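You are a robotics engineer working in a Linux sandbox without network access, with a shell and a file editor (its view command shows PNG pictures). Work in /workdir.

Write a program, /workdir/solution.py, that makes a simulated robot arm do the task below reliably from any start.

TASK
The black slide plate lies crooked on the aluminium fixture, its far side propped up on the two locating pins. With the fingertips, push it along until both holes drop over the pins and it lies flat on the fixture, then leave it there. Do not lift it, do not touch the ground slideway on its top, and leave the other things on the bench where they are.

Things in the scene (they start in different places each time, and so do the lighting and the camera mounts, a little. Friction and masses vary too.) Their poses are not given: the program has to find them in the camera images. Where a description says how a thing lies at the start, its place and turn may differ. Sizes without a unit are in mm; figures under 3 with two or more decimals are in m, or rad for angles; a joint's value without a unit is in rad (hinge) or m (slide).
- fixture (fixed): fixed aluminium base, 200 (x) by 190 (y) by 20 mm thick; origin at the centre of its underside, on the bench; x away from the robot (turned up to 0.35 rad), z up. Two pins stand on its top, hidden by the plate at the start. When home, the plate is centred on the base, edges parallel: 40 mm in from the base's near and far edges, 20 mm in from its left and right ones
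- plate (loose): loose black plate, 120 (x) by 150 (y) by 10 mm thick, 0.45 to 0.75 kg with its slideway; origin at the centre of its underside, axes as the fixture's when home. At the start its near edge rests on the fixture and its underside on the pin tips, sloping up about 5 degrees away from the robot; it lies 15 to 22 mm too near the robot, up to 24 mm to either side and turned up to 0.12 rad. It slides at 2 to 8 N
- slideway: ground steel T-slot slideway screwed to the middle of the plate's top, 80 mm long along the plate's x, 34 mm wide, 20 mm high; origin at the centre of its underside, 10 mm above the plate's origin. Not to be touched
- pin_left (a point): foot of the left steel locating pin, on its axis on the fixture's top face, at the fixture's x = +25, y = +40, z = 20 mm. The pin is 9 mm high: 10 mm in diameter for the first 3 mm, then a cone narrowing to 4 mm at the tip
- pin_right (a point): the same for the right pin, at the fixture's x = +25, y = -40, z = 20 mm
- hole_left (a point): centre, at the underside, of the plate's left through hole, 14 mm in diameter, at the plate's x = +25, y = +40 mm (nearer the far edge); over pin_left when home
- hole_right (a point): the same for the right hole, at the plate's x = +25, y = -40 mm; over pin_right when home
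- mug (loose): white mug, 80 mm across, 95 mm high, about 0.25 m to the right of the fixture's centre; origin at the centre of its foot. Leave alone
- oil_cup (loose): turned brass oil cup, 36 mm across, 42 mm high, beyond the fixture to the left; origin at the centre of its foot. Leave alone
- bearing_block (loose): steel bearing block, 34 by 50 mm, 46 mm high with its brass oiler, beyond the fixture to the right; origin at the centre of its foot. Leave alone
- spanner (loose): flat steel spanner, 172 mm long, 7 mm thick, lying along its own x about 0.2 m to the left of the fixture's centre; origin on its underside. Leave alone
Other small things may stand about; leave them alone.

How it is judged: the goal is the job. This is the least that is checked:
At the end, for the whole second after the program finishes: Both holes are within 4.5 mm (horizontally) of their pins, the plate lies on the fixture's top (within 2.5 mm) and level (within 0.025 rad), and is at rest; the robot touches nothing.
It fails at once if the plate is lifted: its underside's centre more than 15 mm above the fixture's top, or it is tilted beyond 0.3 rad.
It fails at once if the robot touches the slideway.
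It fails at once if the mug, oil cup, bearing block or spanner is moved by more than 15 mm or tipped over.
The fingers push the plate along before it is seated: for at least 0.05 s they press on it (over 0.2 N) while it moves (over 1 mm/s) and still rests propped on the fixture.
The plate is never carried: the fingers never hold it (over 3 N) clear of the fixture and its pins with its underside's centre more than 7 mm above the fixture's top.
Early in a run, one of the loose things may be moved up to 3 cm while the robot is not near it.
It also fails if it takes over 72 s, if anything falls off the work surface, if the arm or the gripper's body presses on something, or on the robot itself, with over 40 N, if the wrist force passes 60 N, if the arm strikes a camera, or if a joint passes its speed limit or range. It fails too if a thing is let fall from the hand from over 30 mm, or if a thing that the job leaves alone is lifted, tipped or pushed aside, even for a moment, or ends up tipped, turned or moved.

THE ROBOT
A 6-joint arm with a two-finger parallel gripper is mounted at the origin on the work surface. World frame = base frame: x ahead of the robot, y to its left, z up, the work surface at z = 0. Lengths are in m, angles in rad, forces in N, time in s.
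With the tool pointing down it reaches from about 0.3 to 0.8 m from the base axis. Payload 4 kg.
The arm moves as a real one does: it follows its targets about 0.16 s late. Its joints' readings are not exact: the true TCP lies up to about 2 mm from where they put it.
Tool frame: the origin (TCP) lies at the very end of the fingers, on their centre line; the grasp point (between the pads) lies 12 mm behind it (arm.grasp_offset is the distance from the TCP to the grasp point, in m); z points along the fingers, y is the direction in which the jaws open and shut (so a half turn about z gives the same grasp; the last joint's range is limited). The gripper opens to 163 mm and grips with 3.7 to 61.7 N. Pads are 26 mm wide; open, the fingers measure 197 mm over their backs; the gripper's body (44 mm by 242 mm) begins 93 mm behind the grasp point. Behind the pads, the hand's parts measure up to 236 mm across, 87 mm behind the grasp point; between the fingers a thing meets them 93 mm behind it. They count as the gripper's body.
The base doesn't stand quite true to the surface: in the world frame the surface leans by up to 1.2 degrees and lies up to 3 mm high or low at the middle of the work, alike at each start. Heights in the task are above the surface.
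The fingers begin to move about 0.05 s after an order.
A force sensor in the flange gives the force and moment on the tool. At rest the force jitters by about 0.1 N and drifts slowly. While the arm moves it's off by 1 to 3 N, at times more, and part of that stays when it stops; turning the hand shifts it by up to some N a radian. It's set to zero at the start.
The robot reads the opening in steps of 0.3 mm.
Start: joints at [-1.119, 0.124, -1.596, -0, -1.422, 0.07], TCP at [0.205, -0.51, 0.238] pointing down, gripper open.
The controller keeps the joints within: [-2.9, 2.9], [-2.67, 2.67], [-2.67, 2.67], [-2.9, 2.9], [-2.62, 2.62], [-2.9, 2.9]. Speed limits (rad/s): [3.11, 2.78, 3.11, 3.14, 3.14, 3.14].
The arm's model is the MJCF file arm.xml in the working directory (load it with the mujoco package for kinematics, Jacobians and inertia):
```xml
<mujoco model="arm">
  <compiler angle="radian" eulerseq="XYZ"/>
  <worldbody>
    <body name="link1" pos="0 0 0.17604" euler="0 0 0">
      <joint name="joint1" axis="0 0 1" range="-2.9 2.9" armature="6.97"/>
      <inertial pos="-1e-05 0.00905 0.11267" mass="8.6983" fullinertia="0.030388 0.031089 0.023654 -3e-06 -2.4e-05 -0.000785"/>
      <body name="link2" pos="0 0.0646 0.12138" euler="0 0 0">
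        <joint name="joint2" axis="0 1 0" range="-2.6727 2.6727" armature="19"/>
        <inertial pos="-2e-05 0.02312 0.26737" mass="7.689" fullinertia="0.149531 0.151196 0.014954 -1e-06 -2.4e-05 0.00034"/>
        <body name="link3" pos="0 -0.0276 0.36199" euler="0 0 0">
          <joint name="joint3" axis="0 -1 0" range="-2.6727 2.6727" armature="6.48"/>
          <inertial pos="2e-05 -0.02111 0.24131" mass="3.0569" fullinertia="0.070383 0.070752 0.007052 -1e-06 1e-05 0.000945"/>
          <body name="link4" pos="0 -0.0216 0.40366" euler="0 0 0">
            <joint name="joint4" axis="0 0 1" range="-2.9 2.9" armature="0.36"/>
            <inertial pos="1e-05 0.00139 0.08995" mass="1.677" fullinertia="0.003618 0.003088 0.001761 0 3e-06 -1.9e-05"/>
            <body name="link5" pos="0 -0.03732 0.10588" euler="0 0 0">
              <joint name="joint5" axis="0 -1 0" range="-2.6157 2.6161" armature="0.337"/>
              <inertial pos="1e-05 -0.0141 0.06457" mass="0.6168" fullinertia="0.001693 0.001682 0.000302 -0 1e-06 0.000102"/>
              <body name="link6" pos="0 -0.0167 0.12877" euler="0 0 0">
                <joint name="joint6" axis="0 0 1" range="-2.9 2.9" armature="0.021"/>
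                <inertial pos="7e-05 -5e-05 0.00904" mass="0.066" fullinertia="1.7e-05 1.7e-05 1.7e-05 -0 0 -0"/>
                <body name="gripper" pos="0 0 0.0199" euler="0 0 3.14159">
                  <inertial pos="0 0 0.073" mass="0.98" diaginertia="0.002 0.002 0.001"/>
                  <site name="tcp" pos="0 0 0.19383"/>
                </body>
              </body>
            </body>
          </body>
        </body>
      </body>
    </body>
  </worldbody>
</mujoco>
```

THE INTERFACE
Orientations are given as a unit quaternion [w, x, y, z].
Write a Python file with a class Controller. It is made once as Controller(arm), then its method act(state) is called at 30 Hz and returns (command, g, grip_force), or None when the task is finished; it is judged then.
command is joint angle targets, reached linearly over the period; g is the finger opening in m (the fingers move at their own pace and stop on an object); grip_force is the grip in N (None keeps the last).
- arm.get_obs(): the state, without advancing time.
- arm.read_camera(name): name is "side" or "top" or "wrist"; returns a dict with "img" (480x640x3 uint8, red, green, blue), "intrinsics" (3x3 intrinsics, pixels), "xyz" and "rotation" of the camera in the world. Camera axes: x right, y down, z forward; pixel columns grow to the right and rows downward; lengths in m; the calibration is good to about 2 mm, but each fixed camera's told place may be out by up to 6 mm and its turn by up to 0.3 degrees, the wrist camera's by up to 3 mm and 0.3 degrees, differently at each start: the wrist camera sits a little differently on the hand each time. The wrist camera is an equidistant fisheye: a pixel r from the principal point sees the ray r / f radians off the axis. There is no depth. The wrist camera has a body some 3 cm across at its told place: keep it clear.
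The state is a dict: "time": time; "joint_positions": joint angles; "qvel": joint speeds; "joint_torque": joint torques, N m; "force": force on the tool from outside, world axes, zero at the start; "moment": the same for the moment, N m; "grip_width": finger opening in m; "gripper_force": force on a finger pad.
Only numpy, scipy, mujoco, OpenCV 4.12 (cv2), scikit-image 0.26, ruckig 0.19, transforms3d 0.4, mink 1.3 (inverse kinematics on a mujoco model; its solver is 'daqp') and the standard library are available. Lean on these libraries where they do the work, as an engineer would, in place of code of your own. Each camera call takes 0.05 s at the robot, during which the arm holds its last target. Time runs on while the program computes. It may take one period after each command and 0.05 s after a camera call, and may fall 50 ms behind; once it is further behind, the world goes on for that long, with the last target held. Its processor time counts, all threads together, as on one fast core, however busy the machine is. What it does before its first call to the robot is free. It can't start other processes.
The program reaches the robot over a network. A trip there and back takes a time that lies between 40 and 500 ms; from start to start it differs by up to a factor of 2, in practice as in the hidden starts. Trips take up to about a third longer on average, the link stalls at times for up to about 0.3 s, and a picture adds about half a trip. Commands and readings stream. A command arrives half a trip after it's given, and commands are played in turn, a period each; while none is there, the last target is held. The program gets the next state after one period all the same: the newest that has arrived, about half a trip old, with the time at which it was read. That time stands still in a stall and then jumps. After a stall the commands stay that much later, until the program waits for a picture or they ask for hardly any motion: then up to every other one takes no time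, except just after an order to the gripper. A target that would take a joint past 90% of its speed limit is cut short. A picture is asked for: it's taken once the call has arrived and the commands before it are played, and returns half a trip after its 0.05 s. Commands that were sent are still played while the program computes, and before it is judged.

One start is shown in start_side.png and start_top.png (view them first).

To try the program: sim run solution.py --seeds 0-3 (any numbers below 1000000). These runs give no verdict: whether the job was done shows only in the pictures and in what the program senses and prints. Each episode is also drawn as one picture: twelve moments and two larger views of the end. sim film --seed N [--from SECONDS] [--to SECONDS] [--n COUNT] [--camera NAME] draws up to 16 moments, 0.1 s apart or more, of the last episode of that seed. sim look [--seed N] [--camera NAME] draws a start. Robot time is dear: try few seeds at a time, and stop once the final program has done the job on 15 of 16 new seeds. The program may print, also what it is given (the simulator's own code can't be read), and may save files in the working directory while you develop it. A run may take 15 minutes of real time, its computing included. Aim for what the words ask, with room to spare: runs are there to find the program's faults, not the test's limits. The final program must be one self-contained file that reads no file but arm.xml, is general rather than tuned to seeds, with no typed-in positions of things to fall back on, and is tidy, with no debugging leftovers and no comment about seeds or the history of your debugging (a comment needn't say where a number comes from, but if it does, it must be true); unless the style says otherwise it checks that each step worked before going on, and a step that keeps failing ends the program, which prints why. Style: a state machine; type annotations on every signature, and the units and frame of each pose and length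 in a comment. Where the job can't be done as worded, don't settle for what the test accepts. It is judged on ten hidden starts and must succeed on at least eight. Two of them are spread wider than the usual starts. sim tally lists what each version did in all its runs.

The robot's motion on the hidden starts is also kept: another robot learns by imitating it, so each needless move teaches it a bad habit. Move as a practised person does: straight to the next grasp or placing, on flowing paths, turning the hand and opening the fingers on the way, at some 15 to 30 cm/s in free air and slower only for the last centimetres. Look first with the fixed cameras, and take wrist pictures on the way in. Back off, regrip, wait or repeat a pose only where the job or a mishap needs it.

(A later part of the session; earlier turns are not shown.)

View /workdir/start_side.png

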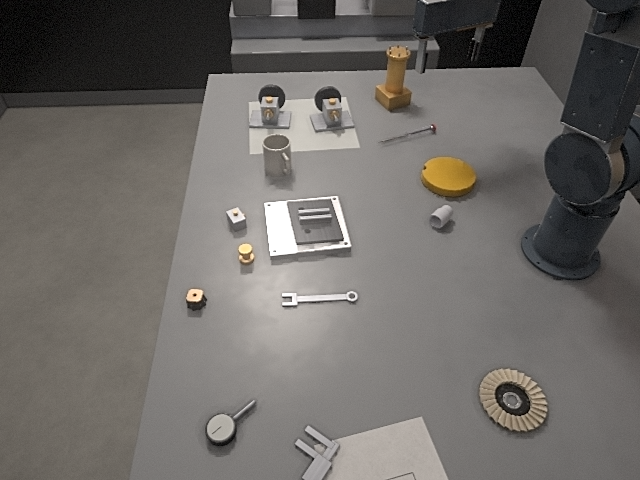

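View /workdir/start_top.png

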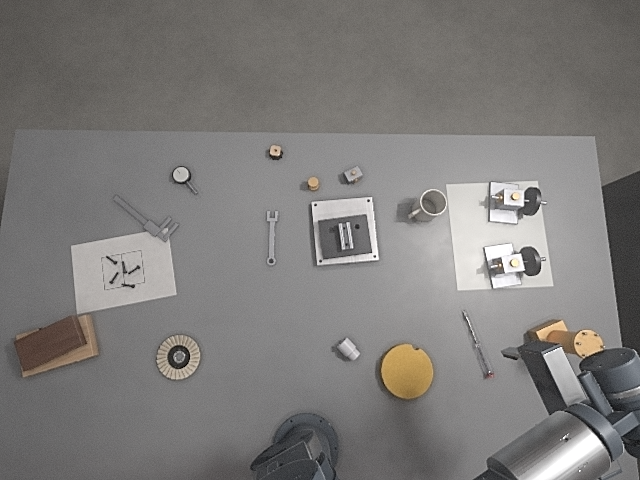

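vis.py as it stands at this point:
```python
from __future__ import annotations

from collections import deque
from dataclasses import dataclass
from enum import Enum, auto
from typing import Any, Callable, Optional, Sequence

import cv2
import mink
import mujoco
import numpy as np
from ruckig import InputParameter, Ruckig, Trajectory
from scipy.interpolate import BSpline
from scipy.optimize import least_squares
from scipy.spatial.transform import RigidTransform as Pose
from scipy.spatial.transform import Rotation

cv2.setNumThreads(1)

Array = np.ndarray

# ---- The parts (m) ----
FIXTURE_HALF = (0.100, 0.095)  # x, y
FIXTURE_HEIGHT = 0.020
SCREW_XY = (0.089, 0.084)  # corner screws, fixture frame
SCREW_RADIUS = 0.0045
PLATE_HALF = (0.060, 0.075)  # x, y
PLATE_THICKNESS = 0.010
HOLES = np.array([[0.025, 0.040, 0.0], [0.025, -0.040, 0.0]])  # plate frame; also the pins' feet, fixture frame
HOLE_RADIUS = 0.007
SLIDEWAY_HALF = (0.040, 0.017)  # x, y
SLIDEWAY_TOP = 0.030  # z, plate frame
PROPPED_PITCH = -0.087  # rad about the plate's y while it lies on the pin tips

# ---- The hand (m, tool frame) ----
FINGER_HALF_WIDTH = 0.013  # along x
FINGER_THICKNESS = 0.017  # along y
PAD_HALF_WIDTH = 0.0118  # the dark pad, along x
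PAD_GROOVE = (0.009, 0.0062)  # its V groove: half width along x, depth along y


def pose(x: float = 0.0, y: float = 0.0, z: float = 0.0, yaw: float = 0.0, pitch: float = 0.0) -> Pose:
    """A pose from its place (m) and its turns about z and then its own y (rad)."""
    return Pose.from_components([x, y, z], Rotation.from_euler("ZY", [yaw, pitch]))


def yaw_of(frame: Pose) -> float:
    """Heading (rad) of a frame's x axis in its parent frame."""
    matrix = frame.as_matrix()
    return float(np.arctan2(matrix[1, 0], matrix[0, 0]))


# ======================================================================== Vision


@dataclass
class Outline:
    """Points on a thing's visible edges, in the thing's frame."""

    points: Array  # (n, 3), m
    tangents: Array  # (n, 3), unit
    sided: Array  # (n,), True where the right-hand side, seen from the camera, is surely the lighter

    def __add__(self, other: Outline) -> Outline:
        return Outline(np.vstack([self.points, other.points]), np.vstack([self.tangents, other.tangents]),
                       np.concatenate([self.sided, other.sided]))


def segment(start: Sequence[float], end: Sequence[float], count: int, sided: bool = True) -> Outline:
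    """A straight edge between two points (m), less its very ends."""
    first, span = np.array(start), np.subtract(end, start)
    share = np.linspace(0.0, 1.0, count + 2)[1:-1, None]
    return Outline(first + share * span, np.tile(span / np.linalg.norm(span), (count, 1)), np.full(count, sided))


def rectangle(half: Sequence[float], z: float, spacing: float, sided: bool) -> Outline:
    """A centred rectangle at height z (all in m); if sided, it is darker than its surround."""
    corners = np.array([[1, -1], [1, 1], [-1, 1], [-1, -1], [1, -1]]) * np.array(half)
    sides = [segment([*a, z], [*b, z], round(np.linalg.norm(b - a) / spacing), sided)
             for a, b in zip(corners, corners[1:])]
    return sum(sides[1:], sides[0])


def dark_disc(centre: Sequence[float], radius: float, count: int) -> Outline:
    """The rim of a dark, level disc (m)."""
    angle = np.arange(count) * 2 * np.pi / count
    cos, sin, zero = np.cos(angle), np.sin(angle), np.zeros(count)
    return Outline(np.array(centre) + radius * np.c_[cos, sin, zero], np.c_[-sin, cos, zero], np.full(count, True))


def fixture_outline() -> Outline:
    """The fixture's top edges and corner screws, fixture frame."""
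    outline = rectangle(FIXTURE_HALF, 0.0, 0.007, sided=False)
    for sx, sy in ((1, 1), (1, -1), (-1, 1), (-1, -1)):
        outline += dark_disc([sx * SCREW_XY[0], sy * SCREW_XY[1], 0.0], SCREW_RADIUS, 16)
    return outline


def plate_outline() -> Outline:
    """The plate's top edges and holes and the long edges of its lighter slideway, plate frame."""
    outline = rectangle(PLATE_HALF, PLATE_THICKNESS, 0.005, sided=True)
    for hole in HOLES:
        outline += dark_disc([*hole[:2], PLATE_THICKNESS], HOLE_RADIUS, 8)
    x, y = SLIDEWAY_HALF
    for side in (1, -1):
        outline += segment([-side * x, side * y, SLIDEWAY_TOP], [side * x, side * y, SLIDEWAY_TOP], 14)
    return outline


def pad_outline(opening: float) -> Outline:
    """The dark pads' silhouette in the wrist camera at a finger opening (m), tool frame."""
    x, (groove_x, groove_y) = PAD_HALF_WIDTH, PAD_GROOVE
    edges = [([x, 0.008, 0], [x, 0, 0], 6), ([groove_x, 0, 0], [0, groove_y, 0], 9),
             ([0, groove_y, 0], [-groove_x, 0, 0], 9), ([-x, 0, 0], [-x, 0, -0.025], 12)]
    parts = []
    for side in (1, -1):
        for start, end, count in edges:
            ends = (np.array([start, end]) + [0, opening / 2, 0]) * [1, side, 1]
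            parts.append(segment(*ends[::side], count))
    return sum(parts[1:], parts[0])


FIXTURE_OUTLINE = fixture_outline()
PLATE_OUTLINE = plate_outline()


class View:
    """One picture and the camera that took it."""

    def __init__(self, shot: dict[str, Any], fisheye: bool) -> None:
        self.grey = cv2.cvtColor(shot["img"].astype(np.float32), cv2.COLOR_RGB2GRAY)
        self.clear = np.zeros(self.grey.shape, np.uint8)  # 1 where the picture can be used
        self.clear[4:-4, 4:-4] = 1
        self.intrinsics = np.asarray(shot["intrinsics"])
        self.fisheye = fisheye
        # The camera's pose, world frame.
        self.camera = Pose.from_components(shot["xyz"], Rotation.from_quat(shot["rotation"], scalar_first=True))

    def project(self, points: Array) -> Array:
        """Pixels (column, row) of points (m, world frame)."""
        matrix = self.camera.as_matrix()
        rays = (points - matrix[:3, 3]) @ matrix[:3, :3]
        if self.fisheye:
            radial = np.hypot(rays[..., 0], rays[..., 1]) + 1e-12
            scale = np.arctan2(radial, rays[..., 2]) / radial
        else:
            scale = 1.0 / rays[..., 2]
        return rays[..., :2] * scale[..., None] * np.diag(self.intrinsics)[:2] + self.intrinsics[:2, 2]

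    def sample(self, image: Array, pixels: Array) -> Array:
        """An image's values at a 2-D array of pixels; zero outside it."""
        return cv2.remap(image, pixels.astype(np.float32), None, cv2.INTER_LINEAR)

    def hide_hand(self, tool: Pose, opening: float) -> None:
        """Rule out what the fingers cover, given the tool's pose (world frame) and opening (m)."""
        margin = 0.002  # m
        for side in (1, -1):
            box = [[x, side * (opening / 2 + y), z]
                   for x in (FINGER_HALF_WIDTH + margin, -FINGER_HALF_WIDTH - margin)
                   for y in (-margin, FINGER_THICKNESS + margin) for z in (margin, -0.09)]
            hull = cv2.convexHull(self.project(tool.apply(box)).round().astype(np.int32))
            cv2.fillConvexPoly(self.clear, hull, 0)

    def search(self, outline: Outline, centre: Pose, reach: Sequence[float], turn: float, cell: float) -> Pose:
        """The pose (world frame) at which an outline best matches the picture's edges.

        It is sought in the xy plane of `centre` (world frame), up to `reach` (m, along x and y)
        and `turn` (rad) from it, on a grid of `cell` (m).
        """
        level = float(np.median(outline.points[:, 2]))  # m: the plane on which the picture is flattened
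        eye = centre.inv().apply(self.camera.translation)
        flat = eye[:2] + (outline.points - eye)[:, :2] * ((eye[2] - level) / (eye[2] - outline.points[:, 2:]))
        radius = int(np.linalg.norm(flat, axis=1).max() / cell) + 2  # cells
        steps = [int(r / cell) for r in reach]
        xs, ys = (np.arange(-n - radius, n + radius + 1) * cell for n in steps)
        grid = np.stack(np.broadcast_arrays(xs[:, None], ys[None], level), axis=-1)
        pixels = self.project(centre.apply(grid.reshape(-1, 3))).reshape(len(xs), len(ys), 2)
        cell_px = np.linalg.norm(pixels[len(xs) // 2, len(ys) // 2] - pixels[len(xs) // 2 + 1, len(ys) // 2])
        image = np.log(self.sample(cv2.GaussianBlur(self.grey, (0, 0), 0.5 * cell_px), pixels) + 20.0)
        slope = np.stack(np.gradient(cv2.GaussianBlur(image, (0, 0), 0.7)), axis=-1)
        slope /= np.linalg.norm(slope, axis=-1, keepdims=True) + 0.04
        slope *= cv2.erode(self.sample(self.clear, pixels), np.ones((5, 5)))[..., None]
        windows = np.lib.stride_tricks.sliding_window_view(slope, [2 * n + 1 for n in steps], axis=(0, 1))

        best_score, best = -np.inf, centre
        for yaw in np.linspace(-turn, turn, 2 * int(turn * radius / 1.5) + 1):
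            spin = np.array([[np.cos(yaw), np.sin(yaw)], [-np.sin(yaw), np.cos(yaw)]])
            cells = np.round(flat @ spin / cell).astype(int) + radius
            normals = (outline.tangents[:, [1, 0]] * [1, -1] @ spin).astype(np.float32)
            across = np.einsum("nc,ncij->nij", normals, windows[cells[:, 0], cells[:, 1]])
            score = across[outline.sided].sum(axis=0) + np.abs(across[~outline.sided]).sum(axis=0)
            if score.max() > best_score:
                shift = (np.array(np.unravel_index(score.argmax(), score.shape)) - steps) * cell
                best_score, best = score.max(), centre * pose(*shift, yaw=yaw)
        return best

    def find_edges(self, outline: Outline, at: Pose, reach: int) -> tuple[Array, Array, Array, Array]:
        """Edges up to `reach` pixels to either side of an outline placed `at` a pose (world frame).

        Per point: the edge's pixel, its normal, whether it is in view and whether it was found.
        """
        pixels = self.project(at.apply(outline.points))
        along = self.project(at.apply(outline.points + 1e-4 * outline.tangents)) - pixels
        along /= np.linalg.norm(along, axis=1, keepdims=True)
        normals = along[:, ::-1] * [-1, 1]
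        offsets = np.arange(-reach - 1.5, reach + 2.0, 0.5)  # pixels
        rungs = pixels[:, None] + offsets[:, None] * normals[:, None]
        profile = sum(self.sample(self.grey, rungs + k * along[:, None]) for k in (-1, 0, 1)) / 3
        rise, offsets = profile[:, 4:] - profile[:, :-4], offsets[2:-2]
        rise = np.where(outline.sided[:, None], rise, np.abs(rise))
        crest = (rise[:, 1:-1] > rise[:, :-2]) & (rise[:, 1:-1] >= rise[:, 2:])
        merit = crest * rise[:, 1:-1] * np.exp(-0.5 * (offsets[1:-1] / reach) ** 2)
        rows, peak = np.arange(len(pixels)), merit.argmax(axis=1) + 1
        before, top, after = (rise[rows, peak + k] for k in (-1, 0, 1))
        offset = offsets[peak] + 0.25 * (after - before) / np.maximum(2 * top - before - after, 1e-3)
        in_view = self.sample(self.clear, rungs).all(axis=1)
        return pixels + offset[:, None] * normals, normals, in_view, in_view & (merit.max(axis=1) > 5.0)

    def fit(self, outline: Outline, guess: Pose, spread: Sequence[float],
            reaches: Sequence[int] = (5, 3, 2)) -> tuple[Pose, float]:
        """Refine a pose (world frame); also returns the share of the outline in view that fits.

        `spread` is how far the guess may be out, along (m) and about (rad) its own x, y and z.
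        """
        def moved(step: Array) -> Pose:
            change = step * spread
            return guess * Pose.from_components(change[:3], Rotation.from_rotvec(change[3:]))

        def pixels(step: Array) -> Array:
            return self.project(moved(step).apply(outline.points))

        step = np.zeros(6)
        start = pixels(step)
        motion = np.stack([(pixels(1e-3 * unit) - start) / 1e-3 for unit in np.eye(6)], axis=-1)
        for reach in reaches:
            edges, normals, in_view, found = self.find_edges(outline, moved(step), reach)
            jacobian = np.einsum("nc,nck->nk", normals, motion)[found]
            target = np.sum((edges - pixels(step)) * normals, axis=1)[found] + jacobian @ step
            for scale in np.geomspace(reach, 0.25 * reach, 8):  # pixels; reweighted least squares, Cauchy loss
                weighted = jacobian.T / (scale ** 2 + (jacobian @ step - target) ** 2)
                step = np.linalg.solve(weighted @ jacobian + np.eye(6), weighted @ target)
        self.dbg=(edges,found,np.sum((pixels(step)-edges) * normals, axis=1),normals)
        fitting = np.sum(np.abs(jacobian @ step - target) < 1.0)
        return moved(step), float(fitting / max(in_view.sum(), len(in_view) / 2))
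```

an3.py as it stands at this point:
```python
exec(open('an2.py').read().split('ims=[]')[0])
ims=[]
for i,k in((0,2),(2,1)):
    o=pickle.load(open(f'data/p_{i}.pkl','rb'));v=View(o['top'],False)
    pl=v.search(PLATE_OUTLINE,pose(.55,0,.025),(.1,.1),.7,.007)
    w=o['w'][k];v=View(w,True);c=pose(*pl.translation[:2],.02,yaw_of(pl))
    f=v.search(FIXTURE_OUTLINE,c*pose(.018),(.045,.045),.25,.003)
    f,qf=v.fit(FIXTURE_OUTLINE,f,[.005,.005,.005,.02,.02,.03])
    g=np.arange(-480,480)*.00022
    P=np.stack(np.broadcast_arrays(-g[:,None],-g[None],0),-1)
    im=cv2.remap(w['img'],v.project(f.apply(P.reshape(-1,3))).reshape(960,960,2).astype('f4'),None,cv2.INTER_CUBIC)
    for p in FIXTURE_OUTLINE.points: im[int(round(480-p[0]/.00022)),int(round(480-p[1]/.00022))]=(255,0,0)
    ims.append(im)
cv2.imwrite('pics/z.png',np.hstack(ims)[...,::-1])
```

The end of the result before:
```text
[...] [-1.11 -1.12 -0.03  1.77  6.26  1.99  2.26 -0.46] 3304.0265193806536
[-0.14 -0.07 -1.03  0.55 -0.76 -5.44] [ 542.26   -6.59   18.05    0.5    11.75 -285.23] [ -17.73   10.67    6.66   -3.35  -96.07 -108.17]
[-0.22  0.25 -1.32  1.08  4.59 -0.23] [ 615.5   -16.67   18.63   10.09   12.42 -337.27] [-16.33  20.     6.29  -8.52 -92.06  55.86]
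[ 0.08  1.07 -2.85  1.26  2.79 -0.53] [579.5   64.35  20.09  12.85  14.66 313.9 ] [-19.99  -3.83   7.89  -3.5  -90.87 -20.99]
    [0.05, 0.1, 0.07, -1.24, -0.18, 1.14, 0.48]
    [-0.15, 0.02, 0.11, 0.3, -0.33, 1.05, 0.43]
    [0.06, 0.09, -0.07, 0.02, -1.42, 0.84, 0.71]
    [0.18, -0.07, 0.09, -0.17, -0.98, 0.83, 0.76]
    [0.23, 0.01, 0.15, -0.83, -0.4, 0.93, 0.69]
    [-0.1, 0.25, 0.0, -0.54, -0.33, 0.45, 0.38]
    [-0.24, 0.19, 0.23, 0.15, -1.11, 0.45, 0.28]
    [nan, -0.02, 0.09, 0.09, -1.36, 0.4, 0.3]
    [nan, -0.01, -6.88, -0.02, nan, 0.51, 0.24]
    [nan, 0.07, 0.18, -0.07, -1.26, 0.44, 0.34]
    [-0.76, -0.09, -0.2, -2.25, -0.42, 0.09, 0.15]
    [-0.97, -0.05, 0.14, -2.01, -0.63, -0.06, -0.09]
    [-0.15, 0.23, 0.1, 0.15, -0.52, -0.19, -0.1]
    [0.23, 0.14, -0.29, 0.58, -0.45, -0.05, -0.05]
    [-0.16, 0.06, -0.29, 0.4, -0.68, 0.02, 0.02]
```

```bash
cd /workdir; cat > solution.py <<'E'
"""Push a slide plate along its fixture with the fingertips until it drops over the locating pins.

The top camera finds the plate; the wrist camera, calibrated against the finger pads, then measures
plate and fixture. If the plate is off to one side, one open finger pushes it to the middle. Then
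both fingertips, spread along its near edge, square it and push it home.

Lengths are in m, angles in rad, times in s, forces in N. Frames:
  world    the robot's base frame
  fixture  origin at the centre of the fixture's TOP face, x away from the robot, z up
  plate    origin at the centre of the plate's underside; the same as the fixture frame when home
  tool     origin at the TCP, z along the fingers, y along the jaws' travel
  hand     the tool frame turned half over about its x, so that z is up while the fingers point down
"""
from __future__ import annotations

from collections import deque
from dataclasses import dataclass
from enum import Enum, auto
from typing import Any, Callable, Optional, Sequence

import cv2
import mink
import mujoco
import numpy as np
from ruckig import InputParameter, Ruckig, Trajectory
from scipy.spatial.transform import RigidTransform as Pose
from scipy.spatial.transform import Rotation

Array = np.ndarray
Command = tuple[Array, float, float]  # joint targets (rad), finger opening (m), grip (N)

# ---- The parts (m) ----
FIXTURE_HALF = (0.100, 0.095)  # along x, y
FIXTURE_HEIGHT = 0.020
SCREW_HEAD = (0.088, 0.083, 0.002)  # top of a corner screw, fixture frame; mirrored in x and y
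SCREW_RADIUS = 0.0045
PLATE_HALF = (0.060, 0.075)  # along x, y
PLATE_THICKNESS = 0.010
HOLES = np.array([[0.025, 0.040, 0.0], [0.025, -0.040, 0.0]])  # plate frame; also the pins, fixture frame
SLIDEWAY_HALF = (0.040, 0.017)  # along x, y
SLIDEWAY_RAIL = 0.010  # width of each of its two rails
SLIDEWAY_TOP = 0.030  # z, plate frame
PROPPED_SLOPE = 0.087  # rad, of the plate on the pin tips

# ---- The hand (m, tool frame) ----
FINGER_HALF_WIDTH = 0.013  # along x
FINGER_THICKNESS = 0.017  # along y
PAD_HALF_WIDTH = 0.0118  # of the pad's dark part, along x
PAD_GROOVE = (0.009, 0.0062)  # the pad's V groove: half width along x, depth along y
FULL_OPENING = 0.163
PUSH_OPENING = 0.105  # puts the fingertips near the two ends of the plate's near edge
GRIP = 5.0  # N; nothing is gripped
TOOL_IN_HAND = Pose.from_rotation(Rotation.from_euler("x", np.pi))

# ---- The moves ----
PERIOD = 1 / 30  # s
LOOK_HEIGHT = 0.090  # m, fingertips above the fixture's top, as are the next three
CLEAR_HEIGHT = 0.045  # clears the slideway
SIDE_HEIGHT = 0.006  # while pushing a side of the plate; clears the screw heads
END_HEIGHT = 0.0045  # while pushing its near or far edge
LOOK_SETBACK = 0.025  # m, TCP short of the plate's centre: the wrist camera then sees the whole fixture
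STANDOFF = 0.007  # m, between fingertips and plate before and after a push
FREE_SPEED, NEAR_SPEED, PUSH_SPEED = 0.28, 0.15, 0.04  # m/s
ACCELERATION, JERK = 0.8, 6.0  # m/s^2, m/s^3
TURN_RADIUS = 0.15  # m; a turn of the hand is timed as a move of this radius times its angle
SETTLE_TIME = 0.13  # s, for the arm to catch up with its targets

# ---- The checks ----
WORK_CENTRE, WORK_REACH = 0.55, (0.25, 0.35)  # m, world frame: the area ahead that the arm can reach
MIN_FIT = 0.5  # share of an outline that must be found in a picture
SIDE_SLACK = 0.002  # m of sideways error that the pins' cones take up
SIDE_CARRY = 0.15  # sideways travel per unit of forward travel that the push home can add
SEATED_MISS = 0.003  # m, hole from pin
SEATED_SLOPE = 0.025  # rad
FORCE_LIMIT = 25.0  # N
FINGER_TIMEOUT = 1.5  # s
MAX_PICTURE_TRIES = 3
MAX_ROUNDS = 5


def pose(x: float = 0.0, y: float = 0.0, z: float = 0.0, yaw: float = 0.0, pitch: float = 0.0) -> Pose:
    """A pose from its place (m) and its turns about z and then its own y (rad)."""
    return Pose.from_components([x, y, z], Rotation.from_euler("ZY", [yaw, pitch]))


def footprint(frame: Pose) -> Pose:
    """A pose laid flat on its parent frame's xy plane."""
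    return pose(*frame.translation[:2], yaw=frame.rotation.as_euler("ZYX")[0])


# ================================================================================= Vision


@dataclass
class Outline:
    """Points on a thing's visible edges, in the thing's frame."""

    points: Array  # (n, 3), m
    tangents: Array  # (n, 3), unit
    sided: Array  # (n,), True where the right-hand side, seen from the camera, is surely the lighter


def joined(parts: Sequence[Outline]) -> Outline:
    """Several outlines as one."""
    return Outline(np.vstack([part.points for part in parts]), np.vstack([part.tangents for part in parts]),
                   np.concatenate([part.sided for part in parts]))


def polyline(corners: Sequence[Sequence[float]], spacing: float, sided: bool = True) -> Outline:
    """Points about `spacing` (m) apart on the straight edges between corners (m), less the corners."""
    parts = []
    for start, span in zip(np.array(corners), np.diff(corners, axis=0)):
        length = np.linalg.norm(span)
        count = max(round(length / spacing), 2)
        shares = np.linspace(0.0, 1.0, count + 2)[1:-1, None]
        parts.append(Outline(start + shares * span, np.tile(span / length, (count, 1)), np.full(count, sided)))
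    return joined(parts)


def rectangle(half: Sequence[float], z: float) -> Array:
    """The closed, anticlockwise corners of a centred rectangle at height z (all in m)."""
    return np.array([[1, -1, 1], [1, 1, 1], [-1, 1, 1], [-1, -1, 1], [1, -1, 1]]) * [*half, z]


def fixture_outline() -> Outline:
    """The fixture's top edges and its dark corner screws, fixture frame."""
    angle = np.linspace(0.0, 2 * np.pi, 16, endpoint=False)
    rim = np.c_[np.cos(angle), np.sin(angle), np.zeros(len(angle))]
    screws = [Outline(centre + SCREW_RADIUS * rim, np.cross([0, 0, 1], rim), np.full(len(rim), True))
              for centre in rectangle(SCREW_HEAD[:2], SCREW_HEAD[2])[:4]]
    return joined([polyline(rectangle(FIXTURE_HALF, 0.0), 0.007, sided=False), *screws])


def plate_outline() -> Outline:
    """The dark plate's top edges and the outer edges of its lighter slideway's rails, plate frame."""
    x, y = SLIDEWAY_HALF
    rail = np.array([[-x, y - SLIDEWAY_RAIL, 0], [-x, y, 0], [x, y, 0], [x, y - SLIDEWAY_RAIL, 0]])
    rails = [polyline(side * rail + [0, 0, SLIDEWAY_TOP], 0.004) for side in (1, -1)]
    return joined([polyline(rectangle(PLATE_HALF, PLATE_THICKNESS), 0.005), *rails])


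def pad_outline(opening: float) -> Outline:
    """The dark pads' silhouette in the wrist camera at a finger opening (m), tool frame."""
    x, (groove_x, groove_y) = PAD_HALF_WIDTH, PAD_GROOVE
    tip = [[x, 0.008, 0], [x, 0, 0]]
    groove = [[groove_x, 0, 0], [0, groove_y, 0], [-groove_x, 0, 0]]
    ridge = [[-x, 0, 0], [-x, 0, -0.020]]
    return joined([polyline(((np.array(edge) + [0, opening / 2, 0]) * [1, side, 1])[::side], 0.0013)
                   for side in (1, -1) for edge in (tip, groove, ridge)])


FIXTURE_OUTLINE = fixture_outline()
PLATE_OUTLINE = plate_outline()


class View:
    """One picture and the camera that took it."""

    def __init__(self, shot: dict[str, Any], fisheye: bool) -> None:
        self.grey = cv2.cvtColor(shot["img"].astype(np.float32), cv2.COLOR_RGB2GRAY)
        self.clear = np.zeros(self.grey.shape, np.uint8)  # 1 where the picture can be used
        self.clear[4:-4, 4:-4] = 1
        self.intrinsics = np.asarray(shot["intrinsics"])
        self.fisheye = fisheye
        # The camera's pose, world frame.
        self.camera = Pose.from_components(shot["xyz"], Rotation.from_quat(shot["rotation"], scalar_first=True))

    def project(self, points: Array) -> Array:
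        """Pixels (column, row) of points (m, world frame)."""
        matrix = self.camera.as_matrix()
        rays = (points - matrix[:3, 3]) @ matrix[:3, :3]
        if self.fisheye:
            radial = np.hypot(rays[:, 0], rays[:, 1]) + 1e-12
            scale = np.arctan2(radial, rays[:, 2]) / radial
        else:
            scale = 1.0 / rays[:, 2]
        return rays[:, :2] * scale[:, None] * np.diag(self.intrinsics)[:2] + self.intrinsics[:2, 2]

    @staticmethod
    def sample(image: Array, pixels: Array) -> Array:
        """An image's values at a 2-D array of pixels; zero outside it."""
        return cv2.remap(image, pixels.astype(np.float32), None, cv2.INTER_LINEAR)

    def hide_fingers(self, tool: Pose, openings: Sequence[float]) -> None:
        """Rule out what the fingers cover between some openings (m) at a tool pose (world frame)."""
        margin = 0.002  # m
        for side in (1, -1):
            box = [[x, side * y, z]
                   for x in (FINGER_HALF_WIDTH + margin, -FINGER_HALF_WIDTH - margin)
                   for y in (min(openings) / 2 - margin, max(openings) / 2 + FINGER_THICKNESS + margin)
                   for z in (margin, -0.09)]
            hull = cv2.convexHull(self.project(tool.apply(box)).round().astype(np.int32))
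            cv2.fillConvexPoly(self.clear, hull, 0)

    def search(self, outline: Outline, centre: Pose, reach: Sequence[float], turn: float, cell: float) -> Pose:
        """The pose (world frame) at which an outline best matches the picture's edges.

        It is sought in the xy plane of `centre` (world frame), up to `reach` (m, along x and y)
        and `turn` (rad) from it, on a grid of `cell` (m).
        """
        level = float(np.median(outline.points[:, 2]))  # m, `centre` frame: the picture is flattened onto it
        eye = centre.inv().apply(self.camera.translation)
        flat = eye[:2] + (outline.points - eye)[:, :2] * (eye[2] - level) / (eye[2] - outline.points[:, 2:])
        radius = int(np.linalg.norm(flat, axis=1).max() / cell) + 2  # cells
        steps = np.array([int(r / cell) for r in reach])
        xs, ys = (np.arange(-n - radius, n + radius + 1) * cell for n in steps)
        grid = np.stack(np.broadcast_arrays(xs[:, None], ys[None], level), axis=-1)
        pixels = self.project(centre.apply(grid.reshape(-1, 3))).reshape(len(xs), len(ys), 2)
        blur = 0.5 * np.median(np.linalg.norm(np.diff(pixels, axis=0), axis=-1))  # pixels
        image = np.log(self.sample(cv2.GaussianBlur(self.grey, (0, 0), blur), pixels) + 20.0)
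        slope = np.array(np.gradient(image))
        slope *= cv2.erode(self.sample(self.clear, pixels), np.ones((5, 5))) / (np.hypot(*slope) + 0.05)

        best_score, best = -np.inf, centre
        rows, columns = 2 * steps + 1
        for yaw in np.linspace(-turn, turn, 2 * int(turn * radius / 1.5) + 1):
            spin = np.array([[np.cos(yaw), np.sin(yaw)], [-np.sin(yaw), np.cos(yaw)]])
            cells = np.round(flat @ spin / cell).astype(int) + radius
            tangents = outline.tangents[:, :2] @ spin
            score = np.zeros((rows, columns), np.float32)
            for (i, j), (tx, ty), sided in zip(cells.tolist(), tangents.tolist(), outline.sided):
                across = ty * slope[0, i:i + rows, j:j + columns] - tx * slope[1, i:i + rows, j:j + columns]
                score += across if sided else np.abs(across)
            if score.max() > best_score:
                shift = (np.unravel_index(score.argmax(), score.shape) - steps) * cell
                best_score, best = score.max(), centre * pose(*shift, yaw=yaw)
        return best

    def find_edges(self, outline: Outline, at: Pose, reach: int) -> tuple[Array, Array, Array, Array]:
        """Edges up to `reach` pixels to either side of an outline placed `at` a pose (world frame).

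        Per point: the edge's pixel, its normal, whether it is in view and whether it was found.
        """
        pixels = self.project(at.apply(outline.points))
        along = self.project(at.apply(outline.points + 1e-4 * outline.tangents)) - pixels
        along /= np.linalg.norm(along, axis=1, keepdims=True)
        normals = along[:, ::-1] * [-1, 1]
        offsets = np.arange(-reach - 1.5, reach + 2.0, 0.5)  # pixels
        rungs = pixels[:, None] + offsets[:, None] * normals[:, None]
        profile = np.log(sum(self.sample(self.grey, rungs + k * along[:, None]) for k in (-1, 0, 1)) / 3 + 40.0)
        rise, offsets = profile[:, 4:] - profile[:, :-4], offsets[2:-2]
        rise = np.where(outline.sided[:, None], rise, np.abs(rise))
        crest = (rise[:, 1:-1] > rise[:, :-2]) & (rise[:, 1:-1] >= rise[:, 2:])
        merit = crest * rise[:, 1:-1] * np.exp(-0.5 * (offsets[1:-1] / reach) ** 2)
        rows, peak = np.arange(len(pixels)), merit.argmax(axis=1) + 1
        before, top, after = (rise[rows, peak + k] for k in (-1, 0, 1))
        offset = offsets[peak] + 0.25 * (after - before) / np.maximum(2 * top - before - after, 1e-6)
        in_view = self.sample(self.clear, rungs).all(axis=1)
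        return pixels + offset[:, None] * normals, normals, in_view, in_view & (merit.max(axis=1) > 0.03)

    def fit(self, outline: Outline, guess: Pose, spread: Sequence[float], reaches: Sequence[int] = (5, 3, 2),
            pivot: Pose = Pose.identity()) -> tuple[Pose, float]:
        """Refine a thing's pose (world frame); also returns the share of its outline in view that fits.

        `spread` is how far the guess may be out, along (m) and about (rad) the x, y and z of `pivot`
        (the thing's frame). `reaches` (pixels) is how far edges are sought in each pass.
        """
        def moved(step: Array) -> Pose:
            change = step * spread
            return guess * pivot * Pose.from_components(change[:3], Rotation.from_rotvec(change[3:])) * pivot.inv()

        def pixels(step: Array) -> Array:
            return self.project(moved(step).apply(outline.points))

        step = np.zeros(6)
        start = pixels(step)
        motion = np.stack([(pixels(1e-3 * unit) - start) / 1e-3 for unit in np.eye(6)], axis=-1)
        for reach in reaches:
            edges, normals, in_view, found = self.find_edges(outline, moved(step), reach)
            jacobian = np.einsum("nc,nck->nk", normals, motion)[found]
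            target = np.sum((edges - pixels(step)) * normals, axis=1)[found] + jacobian @ step
            for scale in np.geomspace(reach, 0.25 * reach, 8):  # pixels; reweighted least squares, Cauchy loss
                weighted = 0.2 * jacobian.T / (scale ** 2 + (jacobian @ step - target) ** 2)
                step = np.linalg.solve(weighted @ jacobian + np.eye(6), weighted @ target)
        fitting = np.sum(np.abs(jacobian @ step - target) < 1.0)
        return moved(step), float(fitting / max(in_view.sum(), len(in_view) / 2))


NEAR_EDGE = pose(x=-PLATE_HALF[0])  # plate frame: the edge that rests on the fixture


def sloped(flat: Pose, slope: float) -> Pose:
    """A plate pose raised by `slope` (rad) about its near edge."""
    return flat * NEAR_EDGE * pose(pitch=-slope) * NEAR_EDGE.inv()


def find_plate_roughly(view: View) -> Optional[Pose]:
    """The plate's footprint on the fixture's top (world frame) in a fixed camera's view, if it is seen."""
    found = view.search(PLATE_OUTLINE, pose(x=WORK_CENTRE, z=FIXTURE_HEIGHT + 0.005), WORK_REACH, 0.75, 0.007)
    guess = sloped(found * pose(z=-0.005), PROPPED_SLOPE)
    plate, share = view.fit(PLATE_OUTLINE, guess, [0.01, 0.01, 0.001, 0.003, 0.003, 0.1], (3, 2, 1))
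    return pose(z=FIXTURE_HEIGHT) * footprint(plate) if share > MIN_FIT else None


def find_fixture(view: View, near: Pose, known: bool) -> Optional[Pose]:
    """The fixture's pose (world frame) in a wrist view, if it is seen.

    `near` (world frame) is its last measured pose if `known`, otherwise a rough guess.
    """
    if known:
        fixture, share = view.fit(FIXTURE_OUTLINE, near, [0.002, 0.002, 0.001, 0.003, 0.003, 0.005], (4, 3, 2))
    else:
        guess = view.search(FIXTURE_OUTLINE, near, (0.06, 0.06), 0.3, 0.003)
        fixture, share = view.fit(FIXTURE_OUTLINE, guess, [0.005, 0.005, 0.005, 0.015, 0.015, 0.03])
    return fixture if share > MIN_FIT else None


def find_plate(view: View, fixture: Pose) -> Optional[Pose]:
    """The plate's pose (fixture frame) in a wrist view, if it is seen; `fixture` is in the world frame."""
    found = view.search(PLATE_OUTLINE, fixture * pose(x=-0.01, z=0.003), (0.045, 0.06), 0.3, 0.003)
    fits = [view.fit(PLATE_OUTLINE, sloped(found * pose(z=-0.003), slope),
                     [0.004, 0.004, 0.0004, 0.006, 0.02, 0.03], pivot=NEAR_EDGE) for slope in (0.0, PROPPED_SLOPE)]
    plate, share = max(fits, key=lambda fit: fit[1])
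    return fixture.inv() * plate if share > MIN_FIT else None


# ================================================================================= Motion


@dataclass
class Leg:
    """A straight move of the hand."""

    goal: Pose  # the hand, world frame
    speed: float  # m/s at most
    overlap: float = 0.0  # s by which it starts before the previous leg ends, which rounds the corner


def leg_progress(length: float, speed: float) -> Array:
    """The share of a move of `length` (m) at up to `speed` (m/s) that is done after each period."""
    limits = InputParameter(1)
    limits.current_position, limits.target_position = [0.0], [length]
    limits.max_velocity, limits.max_acceleration, limits.max_jerk = [speed], [ACCELERATION], [JERK]
    trajectory = Trajectory(1)
    Ruckig(1).calculate(limits, trajectory)
    times = np.linspace(0.0, trajectory.duration, int(trajectory.duration / PERIOD) + 2)[1:]
    return np.array([trajectory.at_time(time)[0][0] for time in times]) / length


def blend(start: Pose, legs: Sequence[Leg]) -> list[Pose]:
    """Hand poses (world frame), one a period, from `start` through the legs."""
    places = [np.r_[hand.translation, hand.rotation.as_euler("ZYX")] for hand in (start, *(leg.goal for leg in legs))]
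    moves, end = [], 0  # periods
    for leg, change in zip(legs, np.diff(places, axis=0)):
        length = max(np.linalg.norm(change[:3]), TURN_RADIUS * np.linalg.norm(change[3:]), 1e-4)
        progress = leg_progress(length, leg.speed)
        begin = max(end - min(round(leg.overlap / PERIOD), len(progress)), 0)
        end = begin + len(progress)
        moves.append((begin, np.outer(progress, change)))
    path = np.tile(places[0], (end, 1))
    for begin, move in moves:
        path[begin:] += np.pad(move, ((0, end - begin - len(move)), (0, 0)), mode="edge")
    return list(Pose.from_components(path[:, :3], Rotation.from_euler("ZYX", path[:, 3:])))


class Kinematics:
    """The arm's forward and inverse kinematics."""

    def __init__(self) -> None:
        self.configuration = mink.Configuration(mujoco.MjModel.from_xml_path("arm.xml"))
        self.task = mink.FrameTask("tcp", "site", position_cost=1.0, orientation_cost=0.3)

    def hand(self, joints: Array) -> Pose:
        """The hand's pose (world frame) at some joint angles (rad)."""
        self.configuration.update(joints)
        tool = self.configuration.get_transform_frame_to_world("tcp", "site")
        return Pose.from_matrix(tool.as_matrix()) * TOOL_IN_HAND.inv()

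    def joints(self, hand: Pose, near: Array) -> Array:
        """Joint angles (rad) close to `near` that put the hand at a pose (world frame)."""
        self.configuration.update(near)
        self.task.set_target(mink.SE3.from_matrix((hand * TOOL_IN_HAND).as_matrix()))
        for _ in range(2):
            velocity = mink.solve_ik(self.configuration, [self.task], PERIOD, "daqp", damping=1e-6)
            self.configuration.integrate_inplace(velocity, PERIOD)
        return self.configuration.q


# ================================================================================= The job


class State(Enum):
    SURVEY = auto()  # find the plate from afar, calibrate the wrist camera, move over the plate
    LOOK = auto()  # measure from above; finish, or choose the next push
    PUSH_SIDEWAYS = auto()  # straddle the plate, push it to the middle, draw back past its near edge
    CHECK_SIDEWAYS = auto()  # measure again from there
    NARROW = auto()  # see that the fingers have come in behind the plate
    LOWER = auto()  # go down behind a plate that needs no sideways push
    PUSH_HOME = auto()  # square the plate and push it over the pins
    WITHDRAW = auto()  # leave the plate and rise
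    DONE = auto()
    FAILED = auto()


class Controller:
    """A state machine: each state's handler queues a move and names the state that follows it."""

    def __init__(self, arm: Any) -> None:
        cv2.setNumThreads(1)
        self.arm = arm
        self.kinematics = Kinematics()
        self.handlers: dict[State, Callable[[], State]] = {
            State.SURVEY: self.survey, State.LOOK: self.look, State.PUSH_SIDEWAYS: self.push_sideways,
            State.CHECK_SIDEWAYS: self.check_sideways, State.NARROW: self.narrow, State.LOWER: self.lower,
            State.PUSH_HOME: self.push_home, State.WITHDRAW: self.withdraw}
        self.state = State.SURVEY
        self.queue: deque[tuple[Pose, float]] = deque()  # hand pose (world frame) and opening (m) per period
        self.opening = FULL_OPENING  # m, as last ordered
        self.camera_fix = Pose.identity()  # the true wrist camera in the told one's frame
        self.tool_in_camera = Pose.identity()  # the tool in the true wrist camera's frame
        self.fixture = Pose.identity()  # world frame
        self.fixture_known = False  # whether the wrist camera has measured it
        self.plate = Pose.identity()  # fixture frame
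        self.rest_force: Optional[Array] = None  # N, world frame; set while the force is being watched
        self.bad_pictures = 0
        self.rounds = 0
        self.finger_deadline = 0.0  # s
        self.obs = arm.get_obs()
        self.joints = np.array(self.obs["joint_positions"])  # rad, as last ordered
        self.hand = self.kinematics.hand(self.joints)  # world frame, as last ordered

    def act(self, state: dict[str, Any]) -> Optional[Command]:
        """The next command, or None once the job is over."""
        self.obs = state
        if self.rest_force is not None and np.linalg.norm(state["force"] - self.rest_force) > FORCE_LIMIT:
            self.abandon_push()
        while not self.queue:
            if self.state in (State.DONE, State.FAILED):
                return None
            self.state = self.handlers[self.state]()
        self.hand, self.opening = self.queue.popleft()
        self.joints = self.kinematics.joints(self.hand, self.joints)
        return self.joints, self.opening, GRIP

    # ---- States ----

    def survey(self) -> State:
        plate = find_plate_roughly(View(self.arm.read_camera("top"), fisheye=False))  # world frame
        if plate is None:
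            plate = find_plate_roughly(View(self.arm.read_camera("side"), fisheye=False))
        if plate is None:
            return self.retry(State.SURVEY, "the fixed cameras do not show the plate")
        if not self.calibrate_wrist_camera():
            return self.retry(State.SURVEY, "the wrist camera does not show the finger pads")
        self.bad_pictures = 0
        self.fixture = plate
        self.move([Leg(plate * pose(x=-LOOK_SETBACK, z=LOOK_HEIGHT), FREE_SPEED)], FULL_OPENING)
        self.hold(SETTLE_TIME, FULL_OPENING)
        return State.LOOK

    def look(self) -> State:
        if not self.measure():
            return self.retry(State.LOOK, "the wrist camera does not show the plate on the fixture")
        miss = np.linalg.norm((self.plate.apply(HOLES) - HOLES)[:, :2], axis=1).max()  # m
        slope = abs(self.plate.rotation.as_euler("ZYX")[1])  # rad
        report = f"holes within {1000 * miss:.1f} mm of their pins, slope {slope:.3f} rad"
        if miss < SEATED_MISS and slope < SEATED_SLOPE:
            print(f"The plate is seated: {report}.")
            return State.DONE
        if self.rounds == MAX_ROUNDS:
            return self.fail(f"the plate is not seated after {MAX_ROUNDS} rounds of pushing: {report}")
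        self.rounds += 1
        self.rest_force = np.array(self.obs["force"])
        return State.LOWER if self.lined_up(SIDE_SLACK) else State.PUSH_SIDEWAYS

    def push_sideways(self) -> State:
        error = self.plate.translation[1]  # m, fixture frame
        before = self.fixture * footprint(self.plate)  # the plate, world frame
        after = self.fixture * pose(y=-error) * footprint(self.plate)
        play = np.sign(error) * (FULL_OPENING / 2 - PLATE_HALF[1])  # m, the pushing finger's gap when centred
        legs = [Leg(before * pose(z=CLEAR_HEIGHT), NEAR_SPEED),
                Leg(before * pose(z=SIDE_HEIGHT), NEAR_SPEED, 0.3),
                Leg(after * pose(y=-play, z=SIDE_HEIGHT), PUSH_SPEED, 0.1),
                Leg(after * pose(z=SIDE_HEIGHT), NEAR_SPEED)]
        if self.plate.translation[0] > -SIDE_SLACK:  # no forward push is due: rise and look instead
            self.move(legs, FULL_OPENING)
            return State.WITHDRAW
        self.move([*legs, Leg(after * self.pushing_pose(STANDOFF), NEAR_SPEED, 0.2)], FULL_OPENING)
        self.hold(SETTLE_TIME, FULL_OPENING)
        self.hold(PERIOD, PUSH_OPENING)
        return State.CHECK_SIDEWAYS

    def check_sideways(self) -> State:
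        if not self.measure() or not self.lined_up(2 * SIDE_SLACK) or self.plate.translation[0] > 0:
            return State.WITHDRAW
        self.finger_deadline = self.obs["time"] + FINGER_TIMEOUT
        return State.NARROW

    def narrow(self) -> State:
        if self.obs["grip_width"] < 2 * (PLATE_HALF[1] - STANDOFF):
            return State.PUSH_HOME
        if self.obs["time"] > self.finger_deadline:
            self.hold(SETTLE_TIME, FULL_OPENING)
            return State.WITHDRAW
        self.hold(PERIOD, PUSH_OPENING)
        return State.NARROW

    def lower(self) -> State:
        behind = self.fixture * footprint(self.plate) * self.pushing_pose(STANDOFF)  # the hand, world frame
        self.move([Leg(behind * pose(z=CLEAR_HEIGHT - END_HEIGHT), NEAR_SPEED),
                   Leg(behind, NEAR_SPEED, 0.3)], PUSH_OPENING)
        return State.PUSH_HOME

    def push_home(self) -> State:
        touching = self.pushing_pose(0.0)
        self.move([Leg(self.fixture * footprint(self.plate) * touching, PUSH_SPEED),
                   Leg(self.fixture * touching, PUSH_SPEED, 0.15),
                   Leg(self.fixture * touching, PUSH_SPEED)], PUSH_OPENING)
        return State.WITHDRAW

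    def withdraw(self) -> State:
        self.rest_force = None
        here = footprint(self.fixture.inv() * self.hand)  # the hand, fixture frame
        legs = []
        if self.opening == PUSH_OPENING:  # the fingertips may be against the plate: ease off before rising
            here = here * pose(x=np.sign(here.translation[0]) * STANDOFF)
            legs.append(Leg(self.fixture * here * pose(z=END_HEIGHT), NEAR_SPEED))
        legs.append(Leg(self.fixture * here * pose(z=LOOK_HEIGHT), FREE_SPEED, 0.2))
        if here.translation[0] > 0:  # the wrist camera cannot see the fixture from its far side
            legs.append(Leg(self.fixture * pose(x=-LOOK_SETBACK, z=LOOK_HEIGHT), FREE_SPEED, 0.25))
        self.move(legs, self.opening)
        self.hold(SETTLE_TIME, self.opening)
        return State.LOOK

    # ---- Mishaps ----

    def abandon_push(self) -> None:
        """Stop pressing where the hand now is and withdraw."""
        print(f"A push met over {FORCE_LIMIT:.0f} N; withdrawing to look again.")
        self.queue.clear()
        self.hand = self.kinematics.hand(np.array(self.obs["joint_positions"]))
        self.state = State.WITHDRAW

    def retry(self, state: State, reason: str) -> State:
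        """Take a state's pictures again, unless they keep failing."""
        self.bad_pictures += 1
        if self.bad_pictures >= MAX_PICTURE_TRIES:
            return self.fail(reason)
        self.hold(SETTLE_TIME, self.opening)
        return state

    @staticmethod
    def fail(reason: str) -> State:
        print(f"Giving up: {reason}.")
        return State.FAILED

    # ---- Sensing ----

    def calibrate_wrist_camera(self) -> bool:
        """Correct the wrist camera's told pose by where it sees the pads. The arm must be at rest."""
        view = View(self.arm.read_camera("wrist"), fisheye=True)
        tool = self.kinematics.hand(np.array(self.obs["joint_positions"])) * TOOL_IN_HAND  # world frame
        seen, share = view.fit(pad_outline(self.obs["grip_width"]), tool, [0.003] * 3 + [0.004] * 3, (12, 8, 5, 3, 2))
        self.tool_in_camera = view.camera.inv() * seen
        self.camera_fix = view.camera.inv() * tool * self.tool_in_camera.inv()
        return share > MIN_FIT

    def measure(self) -> bool:
        """Update the fixture's and the plate's poses from a wrist picture; False if either is not seen."""
        view = View(self.arm.read_camera("wrist"), fisheye=True)
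        view.camera = view.camera * self.camera_fix
        view.hide_fingers(view.camera * self.tool_in_camera, (self.obs["grip_width"], self.opening))
        fixture = find_fixture(view, self.fixture, self.fixture_known)
        plate = None if fixture is None else find_plate(view, fixture)
        self.fixture_known = plate is not None
        if plate is None:
            return False
        self.fixture, self.plate, self.bad_pictures = fixture, plate, 0
        return True

    # ---- Planning ----

    def lined_up(self, slack: float) -> bool:
        """Whether the push home can bring the plate to within `slack` (m) of the middle."""
        x, y, _ = self.plate.translation  # m, fixture frame
        return abs(y) < slack + SIDE_CARRY * abs(x)

    def pushing_pose(self, gap: float) -> Pose:
        """The hand (plate footprint's frame) with its fingertips `gap` (m) from the edge to be pushed.

        That is the near edge, unless the plate has gone past home.
        """
        end = np.sign(self.plate.translation[0] - SIDE_SLACK / 2)
        return pose(x=end * (PLATE_HALF[0] + FINGER_HALF_WIDTH + gap), z=END_HEIGHT)

    def move(self, legs: Sequence[Leg], opening: float) -> None:
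        """Queue a flowing move from the hand's last ordered pose, with the fingers at `opening` (m)."""
        self.queue.extend((hand, opening) for hand in blend(self.hand, legs))

    def hold(self, duration: float, opening: float) -> None:
        """Queue `duration` (s) at the end of what is queued, with the fingers at `opening` (m)."""
        hand = self.queue[-1][0] if self.queue else self.hand
        self.queue.extend([(hand, opening)] * round(duration / PERIOD))
E
cat > hook.py <<'E'

# ---------------- development hook
import pickle, os, time as _t
np.set_printoptions(precision=1,suppress=True,linewidth=200)
def sh(p): return np.r_[p.translation*1000,p.rotation.as_euler('ZYX')[::-1]*1000]
class _Arm:
    def __init__(s,a): s.a=a; s.shots=[]
    def get_obs(s): return s.a.get_obs()
    def read_camera(s,n):
        r=s.a.read_camera(n); s.shots.append((n,r,s.a.get_obs())); return r
_fit=View.fit; _sh=[]
def _f(s,*a,**k):
    r=_fit(s,*a,**k); _sh.append(round(r[1],2)); return r
View.fit=_f
_Base=Controller
class Controller(_Base):
    def __init__(s,arm):
        super().__init__(_Arm(arm)); s.log=[]; s.meas=[]
    def measure(s):
        t=_t.process_time(); ok=super().measure()
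        print('t%.2f'%s.obs['time'],s.state.name,ok,'fix',sh(s.fixture),'plate',sh(s.plate),_sh,'cpu %.2f'%(_t.process_time()-t)); _sh.clear()
        s.meas.append((s.fixture.as_matrix(),s.plate.as_matrix(),s.opening,s.obs['grip_width']))
        return ok
    def act(s,st):
        r=super().act(st); s.log.append((st,s.state.name,s.hand.as_matrix(),s.opening))
        if r is None:
            print('camfix',sh(s.camera_fix))
            pickle.dump(dict(log=s.log,shots=s.arm.shots,meas=s.meas,fix=s.camera_fix.as_matrix(),tic=s.tool_in_camera.as_matrix()),open('data/r_%03d.pkl'%len([f for f in os.listdir('data') if f.startswith('r_')]),'wb'))
        return r
E
cat > an5.py <<'E'
import pickle,time
exec(open('solution.py').read()+open('hook.py').read())
K=Kinematics()
for i in range(3):
    o=pickle.load(open(f'data/p_{i}.pkl','rb'))
    t=time.process_time();pl=find_plate_roughly(View(o['top'],False));print('top',sh(pl),time.process_time()-t,_sh);_sh.clear()
    p2=find_plate_roughly(View(o['side'],False));print('side',p2 is not None and sh(p2),_sh);_sh.clear()
    v=View(o['wrist'],True);tool=K.hand(o['q'])*TOOL_IN_HAND
    seen,q=v.fit(pad_outline(.1634),tool,[.003]*3+[.004]*3,(12,8,5,3,2));print('pads',sh(tool.inv()*seen),q);tic=v.camera.inv()*seen;fix=v.camera.inv()*tool*tic.inv();_sh.clear()
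    for w in o['w']:
        t=time.process_time();v=View(w,True);v.camera=v.camera*fix;v.hide_fingers(v.camera*tic,[w['st']['grip_width']])
        f=find_fixture(v,pl,False);p=find_plate(v,f);print(sh(f),sh(p),_sh,round(time.process_time()-t,3));_sh.clear()
t=time.process_time();P=blend(K.hand(o['q']),[Leg(pl*pose(z=.09),.28)]);print(len(P),time.process_time()-t)
q=o['q'];t=time.process_time()
for h in P:q=K.joints(h,q)
print((time.process_time()-t)/len(P),sh(K.hand(q).inv()*h),q)
E
python an5.py
```

```text
top [ 533.3   10.2   20.     0.     0.  -394.8] 0.079762514 [0.99]
side [ 535.7   15.7   20.     0.     0.  -392.6] [0.85]
pads [-2.7  1.4 -0.8 -0.6 -1.   1.3] 1.0
[ 542.4   -7.7   17.5   -3.1    0.3 -287.7] [ -17.2   10.4    7.     2.1 -107.  -111.2] [0.95, 0.69, 0.77] 0.115
[ 542.8   -7.2   17.6   -6.7    4.5 -287. ] [ -17.3   10.7    6.6    3.   -99.2 -110.5] [0.98, 0.67, 0.78] 0.088
[ 543.3   -7.1   17.7   -3.8   12.3 -288.7] [ -17.8   10.7    6.6    0.6 -101.2 -108.7] [0.96, 0.65, 0.76] 0.087
[ 543.5   -7.4   17.8   -0.6   12.8 -289.4] [ -17.9   10.9    6.1    1.7  -96.8 -107.2] [0.99, 0.69, 0.77] 0.081
[ 543.3   -7.7   17.8    2.3   11.2 -288.7] [ -17.9   10.9    6.2    1.  -100.5 -108.1] [0.99, 0.6, 0.75] 0.084
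top [ 609.8    8.6   20.     0.     0.  -287.4] 0.0483260940000001 [0.92]
side [ 608.2   15.1   20.     0.     0.  -280.8] [0.85]
pads [-2.1  1.6 -2.3  1.4 -0.8 -3.1] 0.9864864864864865
[ 615.4  -16.2   16.4    6.     5.  -341.4] [-15.8  19.7   6.1  -0.1 -97.9  54.3] [0.8, 0.8, 0.81] 0.079
[ 615.9  -16.2   16.4    9.6   10.7 -341.3] [-16.   20.1   5.4  -0.8 -83.2  55.2] [0.86, 0.85, 0.83] 0.081
[ 616.5  -15.8   17.     2.4    2.9 -338.2] [-17.3  19.6   5.5  -2.8 -87.4  39.9] [0.88, 0.4, 0.69] 0.079
[ 616.4  -16.1   16.7    3.7    4.2 -340.3] [-17.3  18.6   5.5  -1.8 -88.3   4.3] [0.92, 0.42, 0.53] 0.087
Traceback (most recent call last):
  File "/workdir/an5.py", line 12, in <module>
    f=find_fixture(v,pl,False);p=find_plate(v,f);print(sh(f),sh(p),_sh,round(time.process_time()-t,3));_sh.clear()
                                                             ~~^^^
  File "<string>", line 598, in sh
AttributeError: 'NoneType' object has no attribute 'translation'
```

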